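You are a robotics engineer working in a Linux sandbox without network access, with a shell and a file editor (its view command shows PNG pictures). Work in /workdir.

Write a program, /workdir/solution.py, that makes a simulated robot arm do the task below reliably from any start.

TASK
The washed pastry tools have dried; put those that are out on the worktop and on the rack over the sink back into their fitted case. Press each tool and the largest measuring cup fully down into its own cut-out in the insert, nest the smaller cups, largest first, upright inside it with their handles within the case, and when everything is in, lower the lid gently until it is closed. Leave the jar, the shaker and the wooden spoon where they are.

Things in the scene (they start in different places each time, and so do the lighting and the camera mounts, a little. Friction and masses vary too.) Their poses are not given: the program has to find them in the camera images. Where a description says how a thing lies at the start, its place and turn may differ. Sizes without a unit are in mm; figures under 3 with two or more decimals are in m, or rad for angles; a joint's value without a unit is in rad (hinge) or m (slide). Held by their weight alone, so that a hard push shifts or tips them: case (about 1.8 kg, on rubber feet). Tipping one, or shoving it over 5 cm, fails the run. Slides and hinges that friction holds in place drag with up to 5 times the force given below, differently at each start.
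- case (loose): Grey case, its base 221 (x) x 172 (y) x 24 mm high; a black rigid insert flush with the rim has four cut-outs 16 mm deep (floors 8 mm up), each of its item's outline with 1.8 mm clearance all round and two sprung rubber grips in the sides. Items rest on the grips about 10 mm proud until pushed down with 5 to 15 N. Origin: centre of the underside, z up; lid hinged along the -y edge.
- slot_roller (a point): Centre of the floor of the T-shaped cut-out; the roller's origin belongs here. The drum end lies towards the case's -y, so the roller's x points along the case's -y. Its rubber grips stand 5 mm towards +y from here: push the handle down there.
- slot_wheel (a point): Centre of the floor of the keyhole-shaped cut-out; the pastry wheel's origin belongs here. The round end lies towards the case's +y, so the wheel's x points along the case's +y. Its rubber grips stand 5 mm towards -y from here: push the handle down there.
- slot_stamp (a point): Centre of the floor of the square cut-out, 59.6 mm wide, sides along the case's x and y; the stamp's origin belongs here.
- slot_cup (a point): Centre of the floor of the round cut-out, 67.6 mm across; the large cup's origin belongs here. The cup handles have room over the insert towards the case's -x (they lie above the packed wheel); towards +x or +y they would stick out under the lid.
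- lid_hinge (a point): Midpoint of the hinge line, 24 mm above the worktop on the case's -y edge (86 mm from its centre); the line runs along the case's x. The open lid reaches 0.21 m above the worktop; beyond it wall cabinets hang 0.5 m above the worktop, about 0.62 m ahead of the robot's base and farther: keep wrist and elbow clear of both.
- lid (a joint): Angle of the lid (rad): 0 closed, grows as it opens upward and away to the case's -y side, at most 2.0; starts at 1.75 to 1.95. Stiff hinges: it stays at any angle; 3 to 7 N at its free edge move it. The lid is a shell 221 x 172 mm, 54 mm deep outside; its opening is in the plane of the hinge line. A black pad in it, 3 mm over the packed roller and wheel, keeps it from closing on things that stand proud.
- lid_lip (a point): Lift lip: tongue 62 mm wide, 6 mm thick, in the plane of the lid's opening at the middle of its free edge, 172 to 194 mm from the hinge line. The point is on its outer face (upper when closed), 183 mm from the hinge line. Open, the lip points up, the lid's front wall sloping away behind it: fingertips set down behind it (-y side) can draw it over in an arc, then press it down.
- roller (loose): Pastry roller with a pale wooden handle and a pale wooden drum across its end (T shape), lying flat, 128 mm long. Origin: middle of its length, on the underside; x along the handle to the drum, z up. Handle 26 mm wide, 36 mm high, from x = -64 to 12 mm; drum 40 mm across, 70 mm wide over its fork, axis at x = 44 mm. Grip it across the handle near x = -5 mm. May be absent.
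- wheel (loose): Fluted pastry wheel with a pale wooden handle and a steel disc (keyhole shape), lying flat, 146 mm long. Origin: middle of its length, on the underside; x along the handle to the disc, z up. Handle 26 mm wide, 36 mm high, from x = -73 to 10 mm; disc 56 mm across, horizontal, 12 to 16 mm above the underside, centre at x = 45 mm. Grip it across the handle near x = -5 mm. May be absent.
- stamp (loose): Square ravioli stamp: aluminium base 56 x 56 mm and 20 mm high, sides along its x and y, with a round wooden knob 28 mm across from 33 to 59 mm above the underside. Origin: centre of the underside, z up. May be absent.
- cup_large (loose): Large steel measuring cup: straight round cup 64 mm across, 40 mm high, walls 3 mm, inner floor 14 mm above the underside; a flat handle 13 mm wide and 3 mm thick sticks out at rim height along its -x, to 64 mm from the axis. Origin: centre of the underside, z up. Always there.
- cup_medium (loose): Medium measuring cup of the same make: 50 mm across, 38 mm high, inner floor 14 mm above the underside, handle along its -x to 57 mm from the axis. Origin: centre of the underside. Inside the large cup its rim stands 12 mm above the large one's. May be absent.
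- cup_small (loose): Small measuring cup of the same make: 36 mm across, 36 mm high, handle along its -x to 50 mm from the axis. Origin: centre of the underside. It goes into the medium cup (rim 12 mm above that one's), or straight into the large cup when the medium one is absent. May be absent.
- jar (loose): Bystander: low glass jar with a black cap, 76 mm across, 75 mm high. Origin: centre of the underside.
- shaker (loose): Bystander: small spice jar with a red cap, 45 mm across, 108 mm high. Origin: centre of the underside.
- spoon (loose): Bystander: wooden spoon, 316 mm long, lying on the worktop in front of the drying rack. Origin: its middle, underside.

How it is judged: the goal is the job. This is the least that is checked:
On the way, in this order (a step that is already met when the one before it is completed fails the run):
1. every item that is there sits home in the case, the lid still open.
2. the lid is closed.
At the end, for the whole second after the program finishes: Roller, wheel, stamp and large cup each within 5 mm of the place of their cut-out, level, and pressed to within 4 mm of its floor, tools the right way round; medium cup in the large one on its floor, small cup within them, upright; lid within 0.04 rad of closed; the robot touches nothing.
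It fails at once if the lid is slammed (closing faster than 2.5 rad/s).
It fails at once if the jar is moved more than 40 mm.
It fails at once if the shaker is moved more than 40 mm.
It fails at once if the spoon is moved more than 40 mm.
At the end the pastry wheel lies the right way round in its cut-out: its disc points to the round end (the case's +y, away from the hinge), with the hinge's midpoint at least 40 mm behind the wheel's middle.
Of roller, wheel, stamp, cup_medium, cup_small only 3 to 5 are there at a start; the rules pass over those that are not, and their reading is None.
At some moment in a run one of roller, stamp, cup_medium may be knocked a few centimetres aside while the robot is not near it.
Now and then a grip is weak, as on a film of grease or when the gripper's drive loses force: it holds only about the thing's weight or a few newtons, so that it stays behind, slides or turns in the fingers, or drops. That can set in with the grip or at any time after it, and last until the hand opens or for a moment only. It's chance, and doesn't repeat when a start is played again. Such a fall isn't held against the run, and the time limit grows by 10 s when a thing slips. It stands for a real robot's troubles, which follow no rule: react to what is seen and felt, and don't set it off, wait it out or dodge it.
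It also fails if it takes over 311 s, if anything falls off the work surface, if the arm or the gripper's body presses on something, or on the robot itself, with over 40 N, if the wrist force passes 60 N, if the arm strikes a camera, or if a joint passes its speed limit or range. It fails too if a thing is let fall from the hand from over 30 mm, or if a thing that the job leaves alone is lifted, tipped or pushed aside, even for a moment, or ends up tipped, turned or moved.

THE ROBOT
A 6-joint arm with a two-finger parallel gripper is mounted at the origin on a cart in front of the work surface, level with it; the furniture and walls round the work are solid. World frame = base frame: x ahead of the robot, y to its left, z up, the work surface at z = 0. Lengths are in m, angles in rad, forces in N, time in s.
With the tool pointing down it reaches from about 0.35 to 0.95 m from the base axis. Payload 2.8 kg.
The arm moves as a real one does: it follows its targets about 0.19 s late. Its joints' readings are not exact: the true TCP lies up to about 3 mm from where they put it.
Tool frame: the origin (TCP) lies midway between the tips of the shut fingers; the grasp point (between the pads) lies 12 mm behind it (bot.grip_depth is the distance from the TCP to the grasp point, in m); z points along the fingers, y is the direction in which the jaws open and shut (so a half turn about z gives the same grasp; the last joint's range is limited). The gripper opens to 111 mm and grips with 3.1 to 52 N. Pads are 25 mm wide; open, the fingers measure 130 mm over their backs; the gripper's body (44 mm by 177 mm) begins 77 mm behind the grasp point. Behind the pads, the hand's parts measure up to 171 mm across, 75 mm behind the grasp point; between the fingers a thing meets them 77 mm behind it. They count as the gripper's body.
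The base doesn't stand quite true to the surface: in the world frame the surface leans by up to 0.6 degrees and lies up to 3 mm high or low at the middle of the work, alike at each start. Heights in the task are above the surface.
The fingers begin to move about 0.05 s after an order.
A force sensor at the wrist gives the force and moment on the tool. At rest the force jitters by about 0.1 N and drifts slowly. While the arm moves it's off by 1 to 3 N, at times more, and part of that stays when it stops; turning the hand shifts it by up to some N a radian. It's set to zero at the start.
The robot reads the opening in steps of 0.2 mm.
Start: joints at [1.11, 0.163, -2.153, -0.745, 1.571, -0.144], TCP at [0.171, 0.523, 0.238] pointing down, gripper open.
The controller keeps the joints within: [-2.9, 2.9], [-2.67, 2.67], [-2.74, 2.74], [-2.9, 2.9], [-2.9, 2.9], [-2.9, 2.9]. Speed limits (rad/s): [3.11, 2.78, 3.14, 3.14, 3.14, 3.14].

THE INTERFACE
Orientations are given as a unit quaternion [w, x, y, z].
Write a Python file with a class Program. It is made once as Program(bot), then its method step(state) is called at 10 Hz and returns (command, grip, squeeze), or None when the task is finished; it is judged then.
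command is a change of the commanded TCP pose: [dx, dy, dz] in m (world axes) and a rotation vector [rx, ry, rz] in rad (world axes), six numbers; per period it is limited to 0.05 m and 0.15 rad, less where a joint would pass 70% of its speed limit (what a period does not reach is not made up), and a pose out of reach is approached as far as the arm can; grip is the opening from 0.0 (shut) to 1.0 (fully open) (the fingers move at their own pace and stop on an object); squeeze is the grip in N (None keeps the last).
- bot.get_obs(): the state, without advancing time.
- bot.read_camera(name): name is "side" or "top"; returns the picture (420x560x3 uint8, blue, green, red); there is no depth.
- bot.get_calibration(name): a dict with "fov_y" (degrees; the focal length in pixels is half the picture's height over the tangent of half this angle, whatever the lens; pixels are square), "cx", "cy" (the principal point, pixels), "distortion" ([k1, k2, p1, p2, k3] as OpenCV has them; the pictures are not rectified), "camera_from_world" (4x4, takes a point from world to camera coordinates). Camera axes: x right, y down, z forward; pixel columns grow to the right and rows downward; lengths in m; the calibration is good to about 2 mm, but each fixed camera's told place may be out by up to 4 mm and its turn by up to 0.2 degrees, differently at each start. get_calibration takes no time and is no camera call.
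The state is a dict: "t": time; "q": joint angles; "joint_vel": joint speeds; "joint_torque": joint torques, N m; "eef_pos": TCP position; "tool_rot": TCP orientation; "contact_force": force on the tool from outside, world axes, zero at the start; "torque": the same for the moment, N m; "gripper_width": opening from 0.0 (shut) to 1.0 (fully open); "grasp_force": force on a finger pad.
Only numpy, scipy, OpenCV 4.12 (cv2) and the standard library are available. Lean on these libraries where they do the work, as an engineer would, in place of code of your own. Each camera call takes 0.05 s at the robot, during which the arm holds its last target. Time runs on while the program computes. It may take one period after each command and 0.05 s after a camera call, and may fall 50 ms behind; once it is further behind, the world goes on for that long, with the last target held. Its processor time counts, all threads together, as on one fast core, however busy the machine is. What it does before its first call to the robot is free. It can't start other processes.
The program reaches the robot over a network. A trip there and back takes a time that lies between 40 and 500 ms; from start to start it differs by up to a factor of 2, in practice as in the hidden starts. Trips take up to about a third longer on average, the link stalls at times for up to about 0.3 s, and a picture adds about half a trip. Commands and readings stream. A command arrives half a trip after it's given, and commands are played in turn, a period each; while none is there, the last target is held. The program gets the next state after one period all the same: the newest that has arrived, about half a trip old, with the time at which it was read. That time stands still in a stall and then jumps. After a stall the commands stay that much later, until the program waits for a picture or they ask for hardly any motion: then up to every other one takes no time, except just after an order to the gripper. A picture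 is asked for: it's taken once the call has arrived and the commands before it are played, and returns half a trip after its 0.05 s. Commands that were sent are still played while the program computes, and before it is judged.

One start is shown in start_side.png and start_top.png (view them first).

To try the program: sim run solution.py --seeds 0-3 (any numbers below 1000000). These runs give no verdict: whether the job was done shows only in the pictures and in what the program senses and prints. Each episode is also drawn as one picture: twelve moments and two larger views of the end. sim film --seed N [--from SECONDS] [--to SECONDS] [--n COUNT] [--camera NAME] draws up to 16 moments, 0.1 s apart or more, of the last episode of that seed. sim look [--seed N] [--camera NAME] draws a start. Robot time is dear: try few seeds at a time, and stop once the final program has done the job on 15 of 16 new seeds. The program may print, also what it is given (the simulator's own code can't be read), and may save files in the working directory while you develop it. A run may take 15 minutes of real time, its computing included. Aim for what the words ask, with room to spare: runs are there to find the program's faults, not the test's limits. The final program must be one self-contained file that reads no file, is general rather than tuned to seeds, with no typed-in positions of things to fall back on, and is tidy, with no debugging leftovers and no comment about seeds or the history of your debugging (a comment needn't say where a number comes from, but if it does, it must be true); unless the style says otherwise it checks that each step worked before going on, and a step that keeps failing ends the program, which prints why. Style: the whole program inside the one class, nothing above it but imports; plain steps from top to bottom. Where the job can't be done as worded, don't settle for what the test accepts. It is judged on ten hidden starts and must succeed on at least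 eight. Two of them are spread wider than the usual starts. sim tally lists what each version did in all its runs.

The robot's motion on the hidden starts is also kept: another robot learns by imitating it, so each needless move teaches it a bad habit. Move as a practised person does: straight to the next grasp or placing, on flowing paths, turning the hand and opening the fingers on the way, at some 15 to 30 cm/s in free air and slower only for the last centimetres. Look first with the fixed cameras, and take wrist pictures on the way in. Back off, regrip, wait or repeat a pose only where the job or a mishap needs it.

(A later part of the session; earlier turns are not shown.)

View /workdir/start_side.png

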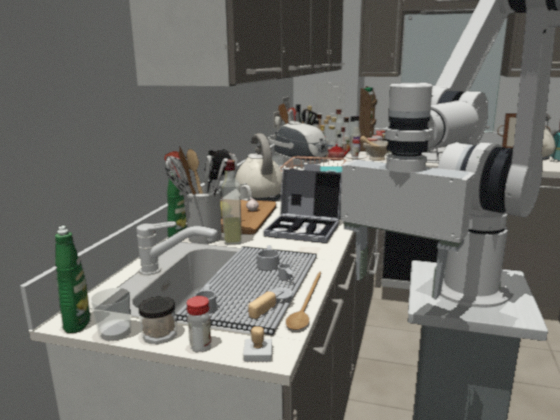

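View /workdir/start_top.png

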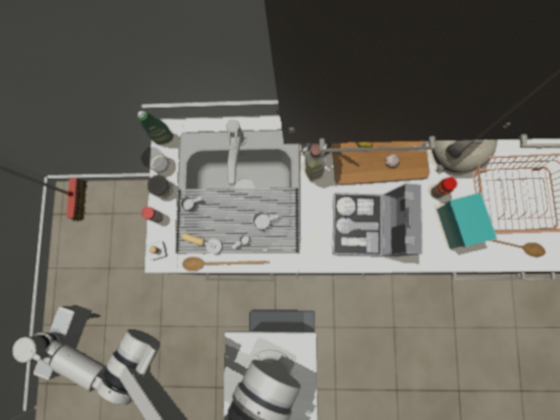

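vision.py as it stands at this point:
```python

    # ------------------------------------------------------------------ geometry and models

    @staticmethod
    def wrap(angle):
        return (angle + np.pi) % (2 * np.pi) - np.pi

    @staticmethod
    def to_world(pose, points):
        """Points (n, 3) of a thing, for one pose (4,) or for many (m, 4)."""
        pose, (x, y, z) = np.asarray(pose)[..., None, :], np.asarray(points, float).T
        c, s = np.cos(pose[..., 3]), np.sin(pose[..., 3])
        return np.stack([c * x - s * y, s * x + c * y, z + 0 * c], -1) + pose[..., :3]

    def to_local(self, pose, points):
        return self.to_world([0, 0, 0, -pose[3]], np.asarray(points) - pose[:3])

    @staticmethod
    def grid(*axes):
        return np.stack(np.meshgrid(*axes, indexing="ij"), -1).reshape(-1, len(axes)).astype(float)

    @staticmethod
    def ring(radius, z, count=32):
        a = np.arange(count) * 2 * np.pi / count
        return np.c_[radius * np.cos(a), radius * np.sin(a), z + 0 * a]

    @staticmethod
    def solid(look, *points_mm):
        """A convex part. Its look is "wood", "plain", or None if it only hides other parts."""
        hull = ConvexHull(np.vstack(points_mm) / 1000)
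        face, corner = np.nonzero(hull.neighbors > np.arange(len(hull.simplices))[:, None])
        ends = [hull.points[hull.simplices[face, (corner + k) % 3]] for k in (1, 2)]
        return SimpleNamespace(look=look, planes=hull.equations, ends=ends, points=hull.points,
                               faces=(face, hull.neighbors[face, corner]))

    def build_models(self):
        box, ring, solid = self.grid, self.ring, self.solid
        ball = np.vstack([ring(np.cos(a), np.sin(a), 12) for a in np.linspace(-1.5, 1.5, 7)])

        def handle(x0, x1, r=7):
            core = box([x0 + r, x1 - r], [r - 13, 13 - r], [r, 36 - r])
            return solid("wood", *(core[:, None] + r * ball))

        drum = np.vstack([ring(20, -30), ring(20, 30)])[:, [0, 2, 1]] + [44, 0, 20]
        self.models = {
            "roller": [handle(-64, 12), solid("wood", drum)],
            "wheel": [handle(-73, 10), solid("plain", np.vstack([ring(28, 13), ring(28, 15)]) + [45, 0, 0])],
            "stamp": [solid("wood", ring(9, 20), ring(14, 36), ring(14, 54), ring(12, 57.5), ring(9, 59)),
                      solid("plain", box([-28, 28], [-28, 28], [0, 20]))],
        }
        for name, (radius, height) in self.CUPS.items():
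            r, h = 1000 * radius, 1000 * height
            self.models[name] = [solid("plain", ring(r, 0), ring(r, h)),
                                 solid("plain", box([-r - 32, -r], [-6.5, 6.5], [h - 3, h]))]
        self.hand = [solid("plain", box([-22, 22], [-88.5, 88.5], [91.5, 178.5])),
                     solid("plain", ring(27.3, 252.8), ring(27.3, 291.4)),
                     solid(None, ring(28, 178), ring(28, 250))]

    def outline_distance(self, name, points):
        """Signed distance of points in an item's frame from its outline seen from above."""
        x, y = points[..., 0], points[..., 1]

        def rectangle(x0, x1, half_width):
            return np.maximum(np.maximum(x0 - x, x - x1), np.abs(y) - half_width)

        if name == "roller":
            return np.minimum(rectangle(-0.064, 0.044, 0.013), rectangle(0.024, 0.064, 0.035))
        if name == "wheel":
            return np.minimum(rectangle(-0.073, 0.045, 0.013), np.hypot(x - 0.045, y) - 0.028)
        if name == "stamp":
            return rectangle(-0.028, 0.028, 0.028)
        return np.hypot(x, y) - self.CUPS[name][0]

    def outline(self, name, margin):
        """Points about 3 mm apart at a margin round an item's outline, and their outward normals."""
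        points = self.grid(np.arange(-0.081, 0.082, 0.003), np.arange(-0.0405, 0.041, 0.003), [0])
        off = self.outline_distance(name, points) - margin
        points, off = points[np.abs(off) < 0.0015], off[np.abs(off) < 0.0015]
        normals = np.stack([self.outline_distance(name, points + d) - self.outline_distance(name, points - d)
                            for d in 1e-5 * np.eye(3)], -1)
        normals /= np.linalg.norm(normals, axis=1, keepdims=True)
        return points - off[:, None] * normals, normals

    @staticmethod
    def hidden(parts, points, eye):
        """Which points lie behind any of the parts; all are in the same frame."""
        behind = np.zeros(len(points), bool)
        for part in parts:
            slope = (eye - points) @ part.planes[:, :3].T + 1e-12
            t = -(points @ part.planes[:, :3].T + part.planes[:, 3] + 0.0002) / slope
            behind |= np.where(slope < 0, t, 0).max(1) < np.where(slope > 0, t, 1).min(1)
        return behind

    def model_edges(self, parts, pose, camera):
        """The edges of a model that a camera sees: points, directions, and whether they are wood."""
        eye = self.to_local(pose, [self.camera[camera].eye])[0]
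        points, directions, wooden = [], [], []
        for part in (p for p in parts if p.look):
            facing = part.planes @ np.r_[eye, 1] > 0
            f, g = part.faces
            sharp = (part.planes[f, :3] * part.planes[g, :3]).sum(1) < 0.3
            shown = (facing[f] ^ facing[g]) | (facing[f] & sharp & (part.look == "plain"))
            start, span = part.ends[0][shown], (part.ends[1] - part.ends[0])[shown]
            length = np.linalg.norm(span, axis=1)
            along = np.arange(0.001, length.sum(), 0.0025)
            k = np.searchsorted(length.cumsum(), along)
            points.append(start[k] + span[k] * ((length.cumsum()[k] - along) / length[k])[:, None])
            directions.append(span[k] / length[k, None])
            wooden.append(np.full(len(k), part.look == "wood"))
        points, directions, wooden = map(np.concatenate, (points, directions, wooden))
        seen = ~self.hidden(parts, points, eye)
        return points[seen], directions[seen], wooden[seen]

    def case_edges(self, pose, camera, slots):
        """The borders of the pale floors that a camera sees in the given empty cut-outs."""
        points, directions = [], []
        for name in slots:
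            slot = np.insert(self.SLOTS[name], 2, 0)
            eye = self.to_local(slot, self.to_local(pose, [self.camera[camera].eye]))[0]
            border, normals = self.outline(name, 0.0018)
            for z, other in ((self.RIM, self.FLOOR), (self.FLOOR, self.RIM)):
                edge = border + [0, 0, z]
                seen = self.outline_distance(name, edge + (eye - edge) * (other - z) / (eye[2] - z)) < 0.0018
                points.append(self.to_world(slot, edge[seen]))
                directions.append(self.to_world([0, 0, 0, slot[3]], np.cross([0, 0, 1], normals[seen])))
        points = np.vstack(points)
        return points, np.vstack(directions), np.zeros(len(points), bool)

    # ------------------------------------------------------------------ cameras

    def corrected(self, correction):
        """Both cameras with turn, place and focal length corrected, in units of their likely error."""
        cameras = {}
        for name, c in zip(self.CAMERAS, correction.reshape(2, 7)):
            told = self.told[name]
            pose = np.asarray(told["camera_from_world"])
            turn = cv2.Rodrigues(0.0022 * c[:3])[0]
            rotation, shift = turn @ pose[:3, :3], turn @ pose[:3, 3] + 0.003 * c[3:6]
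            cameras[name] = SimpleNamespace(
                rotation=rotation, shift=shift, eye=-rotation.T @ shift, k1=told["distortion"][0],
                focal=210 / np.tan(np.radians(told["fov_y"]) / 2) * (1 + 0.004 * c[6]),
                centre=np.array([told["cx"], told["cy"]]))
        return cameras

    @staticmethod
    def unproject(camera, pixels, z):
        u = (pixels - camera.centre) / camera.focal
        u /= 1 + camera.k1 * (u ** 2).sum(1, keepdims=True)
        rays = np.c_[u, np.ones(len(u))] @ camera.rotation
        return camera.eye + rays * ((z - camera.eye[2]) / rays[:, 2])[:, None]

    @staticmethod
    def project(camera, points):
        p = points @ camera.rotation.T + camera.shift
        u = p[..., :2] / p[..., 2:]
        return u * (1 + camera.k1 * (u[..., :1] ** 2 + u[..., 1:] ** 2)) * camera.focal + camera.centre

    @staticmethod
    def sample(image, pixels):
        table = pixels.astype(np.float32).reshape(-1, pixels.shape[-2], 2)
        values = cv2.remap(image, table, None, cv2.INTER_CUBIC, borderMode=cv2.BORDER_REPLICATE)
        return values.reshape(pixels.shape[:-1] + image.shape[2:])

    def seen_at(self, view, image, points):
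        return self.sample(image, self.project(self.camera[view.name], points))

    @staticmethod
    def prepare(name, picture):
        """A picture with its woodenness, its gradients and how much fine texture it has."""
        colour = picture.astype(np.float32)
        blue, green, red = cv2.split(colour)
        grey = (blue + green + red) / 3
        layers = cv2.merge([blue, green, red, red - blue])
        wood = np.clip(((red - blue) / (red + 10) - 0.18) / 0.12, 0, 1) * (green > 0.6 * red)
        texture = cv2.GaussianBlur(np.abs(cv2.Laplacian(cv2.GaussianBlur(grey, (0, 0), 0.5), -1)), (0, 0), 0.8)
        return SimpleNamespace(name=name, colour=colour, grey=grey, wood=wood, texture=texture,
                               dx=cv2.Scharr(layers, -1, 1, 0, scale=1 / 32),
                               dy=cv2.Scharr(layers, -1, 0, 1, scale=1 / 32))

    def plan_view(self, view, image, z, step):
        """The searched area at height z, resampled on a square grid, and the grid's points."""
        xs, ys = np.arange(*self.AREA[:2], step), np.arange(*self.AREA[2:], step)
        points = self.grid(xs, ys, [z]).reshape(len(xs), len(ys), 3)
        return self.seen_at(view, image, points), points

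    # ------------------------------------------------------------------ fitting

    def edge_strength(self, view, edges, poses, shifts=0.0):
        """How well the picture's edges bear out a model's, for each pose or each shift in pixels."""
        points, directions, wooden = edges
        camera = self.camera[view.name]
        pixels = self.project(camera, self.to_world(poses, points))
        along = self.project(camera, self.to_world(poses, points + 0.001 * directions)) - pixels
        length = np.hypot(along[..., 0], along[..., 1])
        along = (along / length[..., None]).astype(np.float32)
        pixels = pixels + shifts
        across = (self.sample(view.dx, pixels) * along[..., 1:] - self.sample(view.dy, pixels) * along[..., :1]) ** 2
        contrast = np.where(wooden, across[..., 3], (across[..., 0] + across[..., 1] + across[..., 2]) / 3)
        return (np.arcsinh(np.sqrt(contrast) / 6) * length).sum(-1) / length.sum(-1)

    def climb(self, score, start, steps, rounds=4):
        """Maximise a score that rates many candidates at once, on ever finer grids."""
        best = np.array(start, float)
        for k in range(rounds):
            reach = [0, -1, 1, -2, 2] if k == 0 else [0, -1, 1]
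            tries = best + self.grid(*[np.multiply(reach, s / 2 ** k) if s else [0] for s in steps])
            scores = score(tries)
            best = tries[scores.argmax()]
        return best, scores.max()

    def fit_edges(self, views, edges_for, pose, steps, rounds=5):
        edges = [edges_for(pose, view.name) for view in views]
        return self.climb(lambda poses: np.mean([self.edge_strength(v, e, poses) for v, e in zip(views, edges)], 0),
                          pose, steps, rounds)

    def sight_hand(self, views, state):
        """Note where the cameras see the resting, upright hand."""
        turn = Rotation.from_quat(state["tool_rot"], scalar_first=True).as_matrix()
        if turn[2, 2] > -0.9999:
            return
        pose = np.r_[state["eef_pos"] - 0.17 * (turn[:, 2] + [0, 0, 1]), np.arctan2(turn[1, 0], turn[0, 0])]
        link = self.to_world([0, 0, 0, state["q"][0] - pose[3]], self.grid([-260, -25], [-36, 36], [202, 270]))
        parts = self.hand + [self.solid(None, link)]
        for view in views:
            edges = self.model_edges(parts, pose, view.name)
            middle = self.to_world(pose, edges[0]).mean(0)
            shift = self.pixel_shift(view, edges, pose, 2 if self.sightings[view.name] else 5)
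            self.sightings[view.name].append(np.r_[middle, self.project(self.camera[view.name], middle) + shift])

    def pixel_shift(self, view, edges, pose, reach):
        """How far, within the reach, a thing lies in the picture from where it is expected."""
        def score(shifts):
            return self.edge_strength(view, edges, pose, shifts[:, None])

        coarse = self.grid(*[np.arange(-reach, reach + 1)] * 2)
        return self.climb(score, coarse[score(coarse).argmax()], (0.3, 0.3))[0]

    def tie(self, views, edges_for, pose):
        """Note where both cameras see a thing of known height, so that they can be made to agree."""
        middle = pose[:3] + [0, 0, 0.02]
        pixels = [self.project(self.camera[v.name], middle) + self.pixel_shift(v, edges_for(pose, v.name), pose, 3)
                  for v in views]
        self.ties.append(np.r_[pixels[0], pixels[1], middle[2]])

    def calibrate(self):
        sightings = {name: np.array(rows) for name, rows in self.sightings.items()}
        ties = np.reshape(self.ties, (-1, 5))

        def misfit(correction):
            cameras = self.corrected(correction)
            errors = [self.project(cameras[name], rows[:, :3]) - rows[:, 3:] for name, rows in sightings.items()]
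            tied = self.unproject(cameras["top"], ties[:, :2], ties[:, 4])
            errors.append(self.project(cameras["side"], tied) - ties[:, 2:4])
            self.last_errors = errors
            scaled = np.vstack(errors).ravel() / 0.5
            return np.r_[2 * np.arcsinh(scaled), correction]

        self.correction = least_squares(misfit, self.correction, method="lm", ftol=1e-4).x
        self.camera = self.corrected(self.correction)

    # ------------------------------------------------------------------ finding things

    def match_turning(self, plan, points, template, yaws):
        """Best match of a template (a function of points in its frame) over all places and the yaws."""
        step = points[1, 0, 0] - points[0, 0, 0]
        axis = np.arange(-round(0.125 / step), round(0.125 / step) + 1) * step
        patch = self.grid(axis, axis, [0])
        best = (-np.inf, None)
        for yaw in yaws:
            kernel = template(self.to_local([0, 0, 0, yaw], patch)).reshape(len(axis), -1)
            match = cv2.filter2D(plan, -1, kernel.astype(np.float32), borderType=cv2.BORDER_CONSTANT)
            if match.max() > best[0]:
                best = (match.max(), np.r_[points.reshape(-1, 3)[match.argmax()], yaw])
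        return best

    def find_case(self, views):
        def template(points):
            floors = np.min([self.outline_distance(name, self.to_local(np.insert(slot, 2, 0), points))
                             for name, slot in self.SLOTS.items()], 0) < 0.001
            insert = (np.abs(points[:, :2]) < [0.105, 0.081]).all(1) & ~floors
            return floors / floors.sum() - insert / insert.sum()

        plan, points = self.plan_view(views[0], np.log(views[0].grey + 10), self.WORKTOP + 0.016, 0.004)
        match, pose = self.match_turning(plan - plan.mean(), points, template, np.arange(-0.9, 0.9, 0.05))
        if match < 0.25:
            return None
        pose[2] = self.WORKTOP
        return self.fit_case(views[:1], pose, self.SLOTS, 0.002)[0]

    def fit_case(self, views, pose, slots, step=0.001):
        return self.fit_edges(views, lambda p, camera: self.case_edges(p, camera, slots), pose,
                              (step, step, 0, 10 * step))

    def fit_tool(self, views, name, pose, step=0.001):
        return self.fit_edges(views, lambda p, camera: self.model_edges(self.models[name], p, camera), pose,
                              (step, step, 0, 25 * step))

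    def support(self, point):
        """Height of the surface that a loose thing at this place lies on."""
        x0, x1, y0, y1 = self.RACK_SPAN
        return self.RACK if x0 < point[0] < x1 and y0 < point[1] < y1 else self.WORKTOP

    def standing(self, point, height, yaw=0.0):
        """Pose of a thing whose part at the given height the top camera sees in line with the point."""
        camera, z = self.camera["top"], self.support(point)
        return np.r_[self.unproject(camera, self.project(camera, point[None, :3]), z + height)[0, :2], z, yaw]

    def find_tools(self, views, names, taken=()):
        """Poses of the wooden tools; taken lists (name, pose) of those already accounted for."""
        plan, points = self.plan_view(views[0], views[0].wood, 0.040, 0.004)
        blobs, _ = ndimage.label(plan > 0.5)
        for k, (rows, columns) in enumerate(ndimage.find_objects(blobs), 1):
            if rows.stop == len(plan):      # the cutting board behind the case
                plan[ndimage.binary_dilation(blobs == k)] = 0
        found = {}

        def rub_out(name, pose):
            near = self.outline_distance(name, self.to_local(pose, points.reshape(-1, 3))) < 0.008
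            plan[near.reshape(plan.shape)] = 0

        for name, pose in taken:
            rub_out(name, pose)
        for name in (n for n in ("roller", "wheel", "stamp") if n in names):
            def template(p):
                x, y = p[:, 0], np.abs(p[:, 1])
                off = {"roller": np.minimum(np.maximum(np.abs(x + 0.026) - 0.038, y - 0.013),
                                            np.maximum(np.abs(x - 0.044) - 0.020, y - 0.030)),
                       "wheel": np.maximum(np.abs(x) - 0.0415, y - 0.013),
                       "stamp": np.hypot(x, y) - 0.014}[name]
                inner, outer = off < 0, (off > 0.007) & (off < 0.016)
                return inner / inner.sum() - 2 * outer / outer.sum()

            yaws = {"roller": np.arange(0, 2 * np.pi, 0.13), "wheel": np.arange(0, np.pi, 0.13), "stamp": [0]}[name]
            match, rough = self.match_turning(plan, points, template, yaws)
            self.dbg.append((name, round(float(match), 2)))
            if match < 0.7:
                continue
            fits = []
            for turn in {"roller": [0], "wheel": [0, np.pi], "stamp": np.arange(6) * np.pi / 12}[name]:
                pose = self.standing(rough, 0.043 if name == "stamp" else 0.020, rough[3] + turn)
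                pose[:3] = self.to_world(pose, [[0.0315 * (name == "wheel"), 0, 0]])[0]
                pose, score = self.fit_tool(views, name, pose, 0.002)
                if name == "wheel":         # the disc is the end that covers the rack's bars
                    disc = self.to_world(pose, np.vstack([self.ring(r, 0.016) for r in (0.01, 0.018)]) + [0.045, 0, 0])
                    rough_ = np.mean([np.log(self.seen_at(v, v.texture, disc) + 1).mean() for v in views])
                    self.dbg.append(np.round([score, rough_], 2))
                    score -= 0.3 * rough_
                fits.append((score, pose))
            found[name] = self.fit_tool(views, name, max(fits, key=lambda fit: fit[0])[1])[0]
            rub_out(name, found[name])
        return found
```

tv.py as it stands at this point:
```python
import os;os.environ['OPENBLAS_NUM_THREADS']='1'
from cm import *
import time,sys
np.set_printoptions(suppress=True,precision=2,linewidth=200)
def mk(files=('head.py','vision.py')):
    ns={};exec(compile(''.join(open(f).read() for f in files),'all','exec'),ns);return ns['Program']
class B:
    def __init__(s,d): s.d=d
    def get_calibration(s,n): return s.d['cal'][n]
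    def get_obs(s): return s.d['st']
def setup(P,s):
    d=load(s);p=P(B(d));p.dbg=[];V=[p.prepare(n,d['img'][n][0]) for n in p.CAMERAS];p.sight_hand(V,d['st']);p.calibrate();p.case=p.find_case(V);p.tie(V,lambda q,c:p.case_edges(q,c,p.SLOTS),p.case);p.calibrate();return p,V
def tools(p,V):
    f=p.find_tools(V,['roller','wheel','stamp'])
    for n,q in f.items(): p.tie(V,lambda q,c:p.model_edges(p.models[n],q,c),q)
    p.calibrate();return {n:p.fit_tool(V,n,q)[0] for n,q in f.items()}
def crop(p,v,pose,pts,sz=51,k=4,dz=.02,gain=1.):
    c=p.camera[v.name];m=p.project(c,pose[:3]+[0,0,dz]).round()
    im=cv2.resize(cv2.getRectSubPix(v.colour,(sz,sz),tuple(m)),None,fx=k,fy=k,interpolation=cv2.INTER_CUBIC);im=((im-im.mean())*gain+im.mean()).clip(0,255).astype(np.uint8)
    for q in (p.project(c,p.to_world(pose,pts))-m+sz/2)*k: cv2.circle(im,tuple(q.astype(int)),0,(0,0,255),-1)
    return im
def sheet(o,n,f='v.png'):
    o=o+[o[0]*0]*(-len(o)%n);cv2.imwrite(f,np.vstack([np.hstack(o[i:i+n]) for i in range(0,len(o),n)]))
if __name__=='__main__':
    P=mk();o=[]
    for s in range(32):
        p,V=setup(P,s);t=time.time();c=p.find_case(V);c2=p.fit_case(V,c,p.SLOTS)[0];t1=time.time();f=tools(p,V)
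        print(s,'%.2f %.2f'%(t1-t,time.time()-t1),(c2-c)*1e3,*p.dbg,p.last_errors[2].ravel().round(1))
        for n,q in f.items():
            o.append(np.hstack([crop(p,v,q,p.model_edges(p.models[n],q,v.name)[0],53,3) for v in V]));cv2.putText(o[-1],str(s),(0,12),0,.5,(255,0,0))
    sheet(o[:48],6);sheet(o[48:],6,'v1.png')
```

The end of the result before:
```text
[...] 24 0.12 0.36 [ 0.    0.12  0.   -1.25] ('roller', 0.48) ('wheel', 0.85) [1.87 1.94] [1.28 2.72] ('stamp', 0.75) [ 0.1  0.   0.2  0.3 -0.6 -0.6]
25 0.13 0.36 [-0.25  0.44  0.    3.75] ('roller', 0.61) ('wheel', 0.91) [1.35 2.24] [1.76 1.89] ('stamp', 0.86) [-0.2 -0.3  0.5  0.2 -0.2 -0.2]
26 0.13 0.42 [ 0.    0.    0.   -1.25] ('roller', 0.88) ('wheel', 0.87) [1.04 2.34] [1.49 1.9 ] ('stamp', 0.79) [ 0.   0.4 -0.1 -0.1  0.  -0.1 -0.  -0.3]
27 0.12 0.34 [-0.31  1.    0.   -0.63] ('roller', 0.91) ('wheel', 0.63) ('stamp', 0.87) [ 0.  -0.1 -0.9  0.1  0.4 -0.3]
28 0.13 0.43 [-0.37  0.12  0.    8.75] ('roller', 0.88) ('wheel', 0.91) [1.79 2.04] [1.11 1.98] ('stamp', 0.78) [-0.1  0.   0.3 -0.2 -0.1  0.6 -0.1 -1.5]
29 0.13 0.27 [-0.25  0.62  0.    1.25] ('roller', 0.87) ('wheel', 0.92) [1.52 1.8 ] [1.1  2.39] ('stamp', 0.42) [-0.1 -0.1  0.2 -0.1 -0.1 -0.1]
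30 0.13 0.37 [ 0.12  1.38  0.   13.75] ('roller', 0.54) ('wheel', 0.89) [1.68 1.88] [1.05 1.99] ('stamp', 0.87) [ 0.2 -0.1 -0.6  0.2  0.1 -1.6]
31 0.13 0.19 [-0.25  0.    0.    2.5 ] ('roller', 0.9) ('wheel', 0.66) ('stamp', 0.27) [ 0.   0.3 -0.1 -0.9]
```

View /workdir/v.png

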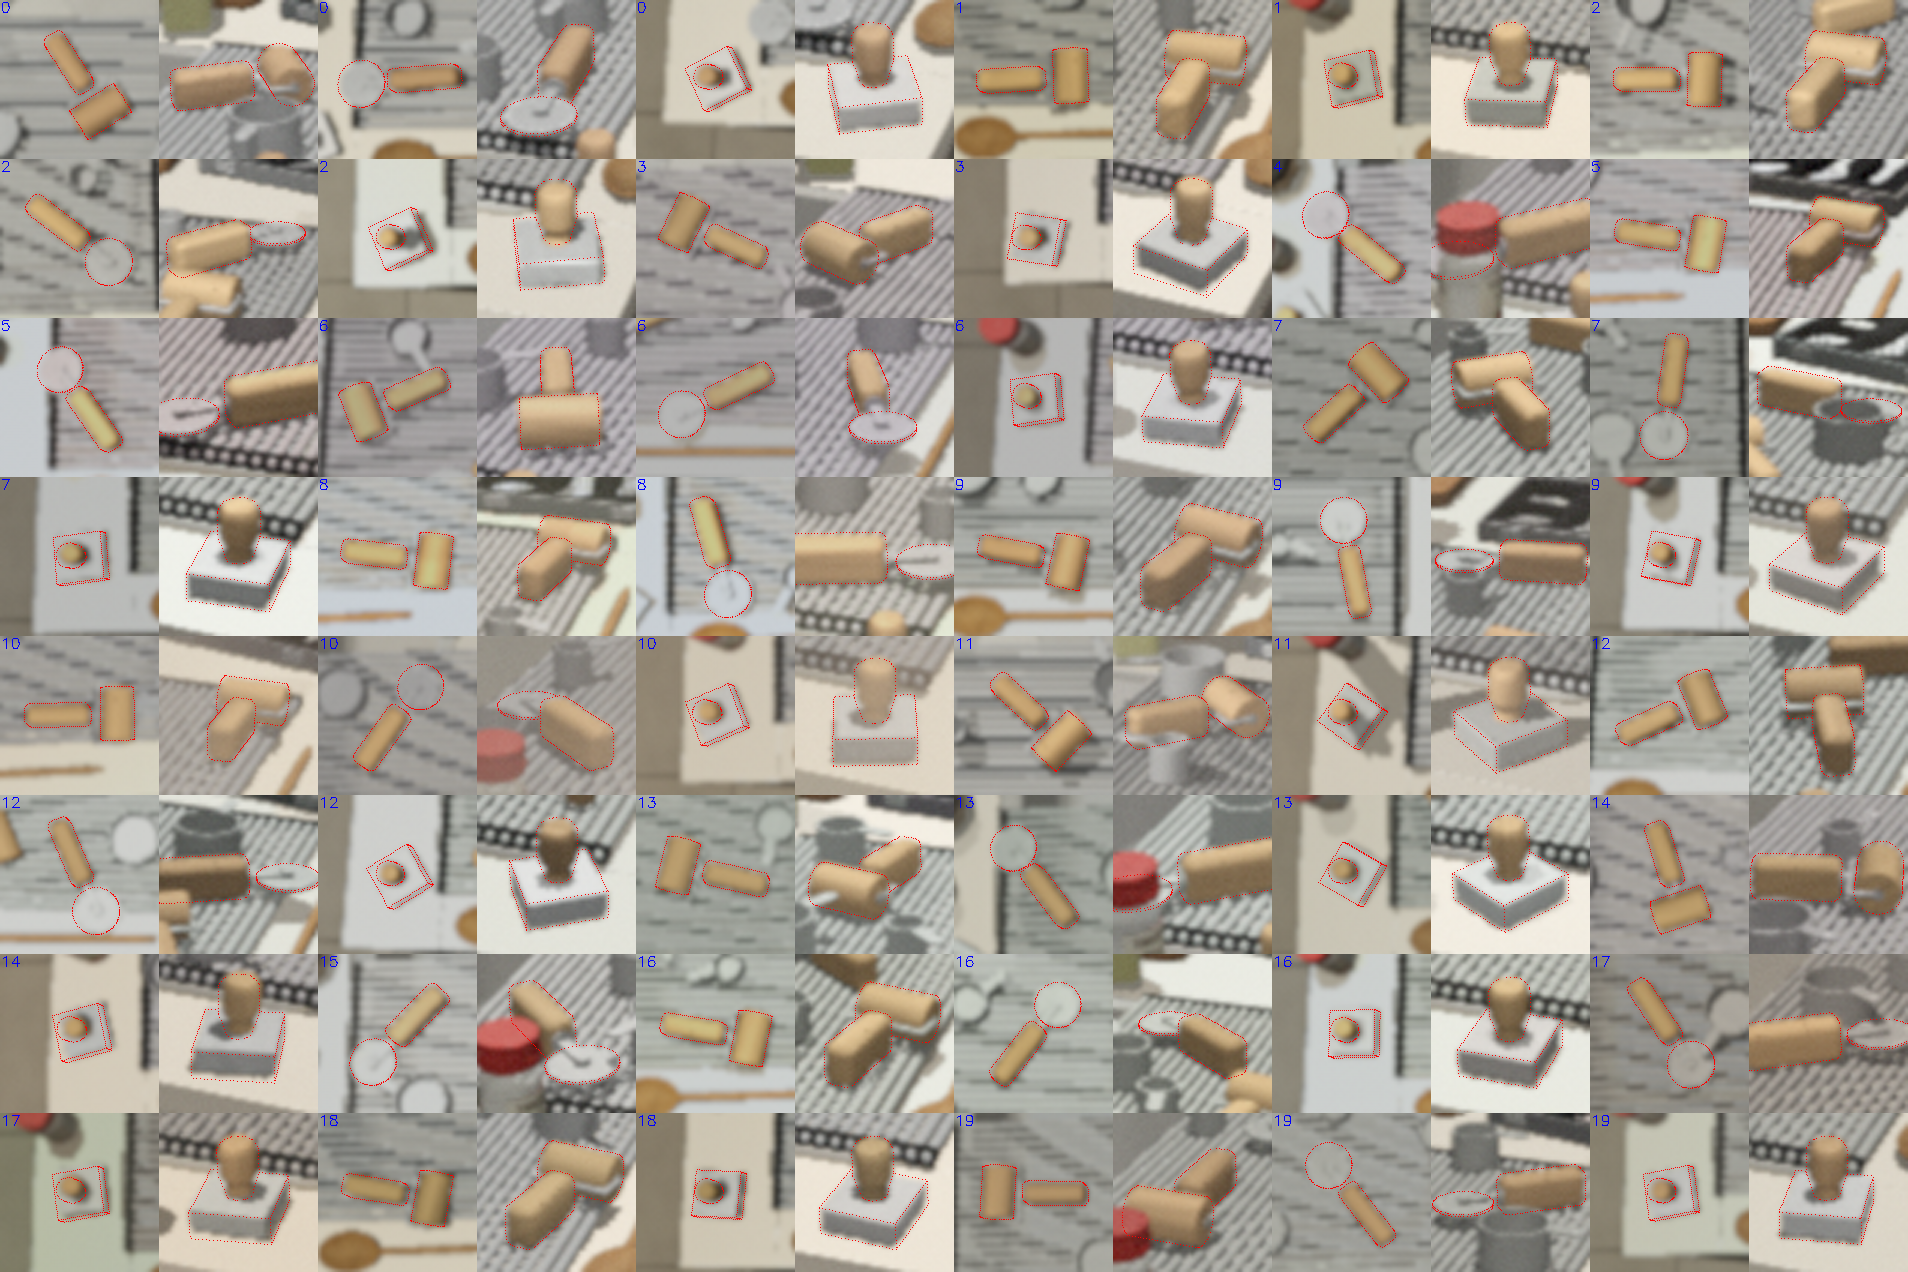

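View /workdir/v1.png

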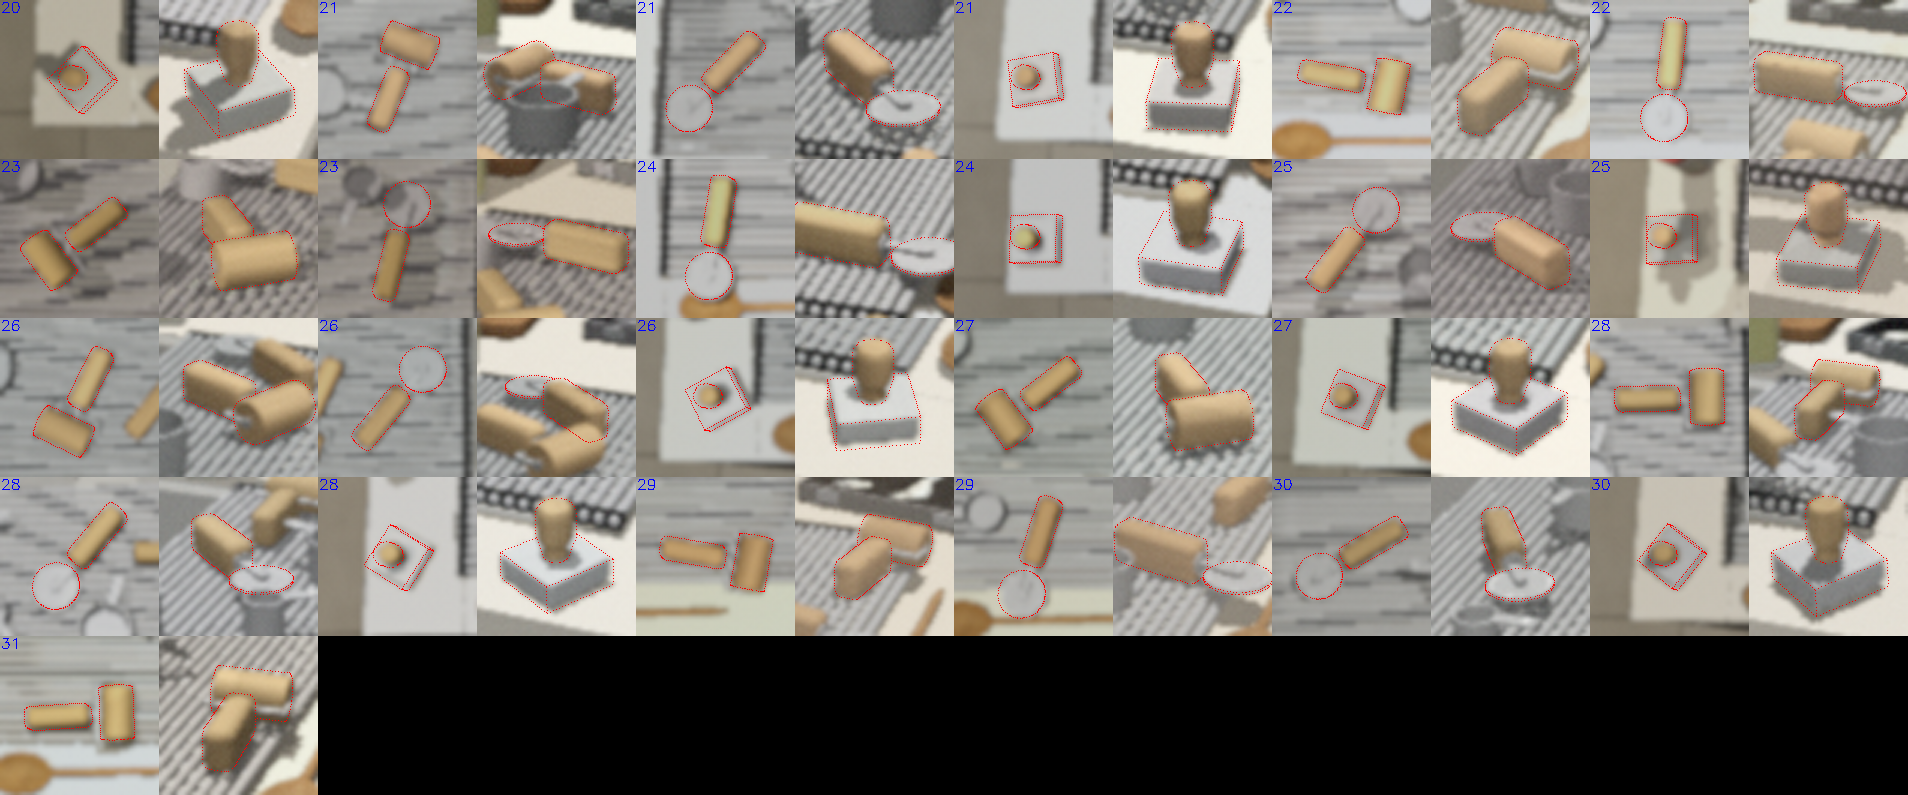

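```bash
cd /workdir; python3 - <<'E'
s=open('vision.py').read()
s=s.replace('''    def fit_tool(self, views, name, pose, step=0.001):
        return self.fit_edges(views, lambda p, camera: self.model_edges(self.models[name], p, camera), pose,
''','''    def item_edges(self, name, pose, camera):
        edges = self.model_edges(self.models[name], pose, camera)
        if name == "stamp" and camera == "top":     # from above its base hardly differs from the worktop
            return tuple(e[edges[2]] for e in edges)
        return edges

    def fit_tool(self, views, name, pose, step=0.001):
        return self.fit_edges(views, lambda p, camera: self.item_edges(name, p, camera), pose,
''').replace("if match < 0.7:",'if match < {"roller": 0.73, "wheel": 0.55, "stamp": 0.53}[name]:')
s+='''
    def cup_cues(self, views, name, poses):
        """Signs of a cup of this size at each of the poses, one column per sign."""
        top, side = views
        radius, height = self.CUPS[name]
        poses = poses * [1, 1, 1, 0]
        out = self.ring(1, 0, 28)
        up = np.array([0, 0, 1.0])

        def at(view, image, points):
            return self.seen_at(view, image, self.to_world(poses, points))

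        # From above: a dark ring of wall between a floor and a rack that are both brighter.
        lean = out @ (self.camera["top"].eye - poses[0, :3]) / self.camera["top"].eye[2]
        wall = (radius + np.where(lean > 0, lean * height / 2, lean * (height - 0.014) / 2 - 0.003))[:, None]
        inner, dark, outer = (np.log(at(top, top.grey, out * (wall + d) + up * height) + 10) for d in (-0.007, 0, 0.007))
        ring = np.tanh((inner + outer - 2 * dark) / 0.25).mean(1)
        ring2 = np.tanh((np.minimum(inner, outer) - dark) / 0.1).mean(1)
        # From the side: a smooth wall that hides the rack's bars, and a bright rim.
        toward = (self.camera["side"].eye - poses[0, :3]) * [1, 1, 0]
        toward /= np.linalg.norm(toward)
        across = np.cross(up, toward)
        a, z = self.grid(np.linspace(0.005 - radius, radius - 0.005, 7), np.linspace(0.005, height - 0.008, 4)).T
        front = np.outer(a, across) + np.outer(np.sqrt(radius ** 2 - a ** 2), toward) + np.outer(z, up)
        smooth = 1 - np.clip(at(side, side.texture, front) / side.bars, 0.3, 1).mean(1)
        under, rim, over = (np.log(at(side, side.grey, out * (radius - 0.0015) + up * (height + d)) + 10) for d in (-0.004, 0, 0.004))
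        near = out @ toward > 0.2
        bright = np.tanh((2 * rim - under - over)[:, near] / 0.1).mean(1)
        edges = self.model_edges(self.models[name][:1], poses[0], "side")
        blurred = self.edge_strength(side.soft, edges, poses)
        return np.c_[ring, ring2, smooth, bright, blurred]
'''
open('vision.py','w').write(s)
t=open('tv.py').read()
t=t.replace("p.model_edges(p.models[n],q,c)","p.item_edges(n,q,c)")
open('tv.py','w').write(t)
E
cat > tc.py <<'E'
from tv import *
from scipy import ndimage
P=mk();o=[];ALL={}
W=np.array([1,.5,1.5,.5,.3])
for s in range(32):
    p,V=setup(P,s);f=tools(p,V);t=time.time();top,side=V
    print(s,*p.dbg[1:4],p.last_errors[2].ravel().round(1))
    side.bars=np.median(p.seen_at(side,side.texture,p.grid(np.linspace(.45,.65,20),np.linspace(-.08,.3,20),[p.RACK])))
    side.soft=p.prepare('side',cv2.GaussianBlur(side.colour,(0,0),1.))
    C=[]
    for n in p.CUPS:
        ys=np.arange(-.1,.35,.05);G=[p.grid(np.arange(.43,.67,.0033),y+np.arange(15)*.05/15,[p.RACK],[0]).reshape(-1,15,4) for y in ys]
        S=np.hstack([np.vstack([(p.cup_cues(V,n,np.r_[[h.mean((0,1))],h.reshape(-1,4)])[1:]@W).reshape(-1,15) for h in np.array_split(g,3)]) for g in G]);G=np.concatenate(G,1)
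        pk=S==ndimage.maximum_filter(S,7)
        for q in G[pk][np.argsort(-S[pk])[:5]]:
            q,v=p.climb(lambda x:p.cup_cues(V,n,x)@W,q,(.001,.001,0,0),3);C.append((v,n,q))
    C.sort(key=lambda c:-c[0]);K=[];ALL[s]=[(v,n,q,p.cup_cues(V,n,q[None])[0]) for v,n,q in C]
    for c in C:
        if all(np.linalg.norm(c[2]-k[2])>.045 for k in K) and len(K)<4: K.append(c)
    for v,n,q in K:
        alt=max([c[0] for c in C if c[1]!=n and np.linalg.norm(c[2]-q)<.03]+[0])
        o.append(np.hstack([crop(p,w,q,p.ring(*p.CUPS[n],12),39,3,gain=1.5) for w in V]));cv2.putText(o[-1],'%d %s %.2f %.2f'%(s,n[4],v,alt),(0,12),0,.5,(255,0,0))
print(time.time()-t)
pickle.dump(ALL,open('data/cups.pkl','wb'))
sheet(o[:64],8);sheet(o[64:],8,'v1.png')
E
python3 tc.py
```

View /workdir/v.png

View /workdir/v1.png

```text
0 ('wheel', 0.85) [1.71 1.58] [1.18 2.21] [ 0.1 -0.1 -0.2  0.   0.   0.2  0.1 -0.4]
1 ('wheel', 0.61) [0.76 1.46] [0.87 2.25] [ 0.  -0.1  0.1  0.  -0.6  4.1  0.2 -0.3]
2 ('wheel', 0.92) [1.31 2.23] [1.74 1.89] [ 0.2 -0.1 -0.4 -0.1 -0.1 -0.1  0.4 -0. ]
3 ('wheel', 0.68) [0.79 1.68] [0.81 2.23] [-0.1  0.4 -0.4 -0.2  2.5  7.4  0.1 -0.5]
4 ('wheel', 0.91) [1.5  1.77] [1.36 2.57] [ 0.1 -0.3  0.1  0.1 -0.1 -0.1]
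5 ('wheel', 0.93) [1.76 1.93] [1.25 2.29] [ 0.2 -0.1 -0.1 -0.1 -0.1  0.1]
6 ('wheel', 0.86) [1.56 1.72] [1.14 2.37] [ 0.2 -0.1 -0.3  0.2 -0.4 -0.2  0.4 -0.1]
7 ('wheel', 0.91) [1.6  2.09] [1.33 2.37] [ 0.1 -0.  -0.3  0.3  0.1 -0.1 -0.  -0.4]
8 ('wheel', 0.93) [1.52 2.44] [1.8  1.98] [ 0.2 -0.  -0.1 -0.1 -0.4  0.3  0.2 -0.6]
9 ('wheel', 0.87) [1.86 2.16] [1.41 2.53] [ 0.4 -0.2  0.2 -0.3 -0.6  0.3 -0.1 -0.1]
10 ('wheel', 0.93) [1.09 2.14] [1.35 1.65] [ 0.   0.   0.1 -0.5 -0.3  0.5  0.  -0.6]
11 ('wheel', 0.55) [0.8  1.76] [0.9  2.34] [-0.  -0.   0.   0.   1.5 -0.5 -0.2  0. ]
12 ('wheel', 0.82) [1.18 2.5 ] [1.55 1.98] [ 0.5 -0.  -0.3  0.1 -0.3  0.1  0.1 -0.4]
13 ('wheel', 0.91) [1.75 1.84] [1.32 2.41] [-0.  -0.1  0.2 -0.2 -0.2  0.3  0.  -0.4]
14 ('wheel', 0.6) [0.72 1.48] [0.84 2.07] [-0.1  0.2 -0.2 -0.1  4.   5.8  0.  -0.5]
15 ('wheel', 0.89) [1.59 2.06] [0.94 2.21] [-0.  -0.  -0.  -0.1]
16 ('wheel', 0.9) [1.37 2.14] [1.73 2.02] [ 0.1 -0.1  0.2 -0.3 -0.4  0.4 -0.  -0.1]
17 ('wheel', 0.88) [1.18 1.73] [1.57 2.03] [ 0.2  0.4 -0.5 -0.1  0.1 -0.2]
18 ('wheel', 0.63) [0.72 1.51] [0.89 2.19] [ 0.1 -0.1 -0.1 -0.2 -0.7  4.7  0.4 -0.1]
19 ('wheel', 0.84) [1.43 1.87] [1.25 2.45] [ 0.2 -0.1 -0.2  0.1 -0.7  0.1  0.3 -0.5]
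20 ('wheel', 0.61) [0.74 1.83] [0.81 2.01] [ 0.1 -0.1 -2.8  0.3  0.1 -1.4]
21 ('wheel', 0.9) [1.79 1.88] [1.22 2.59] [ 0.3 -0.1 -0.2 -0.1 -0.4  0.3  0.1 -1. ]
22 ('wheel', 0.77) [1.64 1.98] [1.19 2.32] [ 0.4 -0.1  0.  -0.3 -0.7  0. ]
23 ('wheel', 0.97) [1.34 2.32] [1.72 2.39] [ 0.2 -0.2 -0.4 -0.   0.2 -0.1]
24 ('wheel', 0.85) [1.87 1.94] [1.28 2.72] [ 0.1  0.  -0.2  0.2  0.  -0.4]
25 ('wheel', 0.91) [1.35 2.24] [1.76 1.89] [-0.1 -0.3  0.   0.5  0.  -0.4]
26 ('wheel', 0.87) [1.04 2.34] [1.49 1.9 ] [ 0.1  0.5 -0.2 -0.1  0.  -0.1  0.1 -0.2]
27 ('wheel', 0.63) [0.85 1.89] [0.96 2.15] [ 0.2 -0.1 -0.5  0.2 -0.4 -0.3  0.6 -0.1]
28 ('wheel', 0.91) [1.79 2.04] [1.11 1.98] [-0.   0.   0.2 -0.2 -0.4  0.7  0.1 -0.6]
29 ('wheel', 0.92) [1.52 1.8 ] [1.1  2.39] [-0.1 -0.1  0.2 -0.1 -0.1 -0.1]
30 ('wheel', 0.89) [1.68 1.88] [1.05 1.99] [ 0.2 -0.1 -1.   0.2  0.2 -1.1]
31 ('wheel', 0.66) [0.87 1.71] [1.01 2.31] [-0.1  0.1 -0.2 -1.7  2.1  4.5]
1.1764144897460938
```

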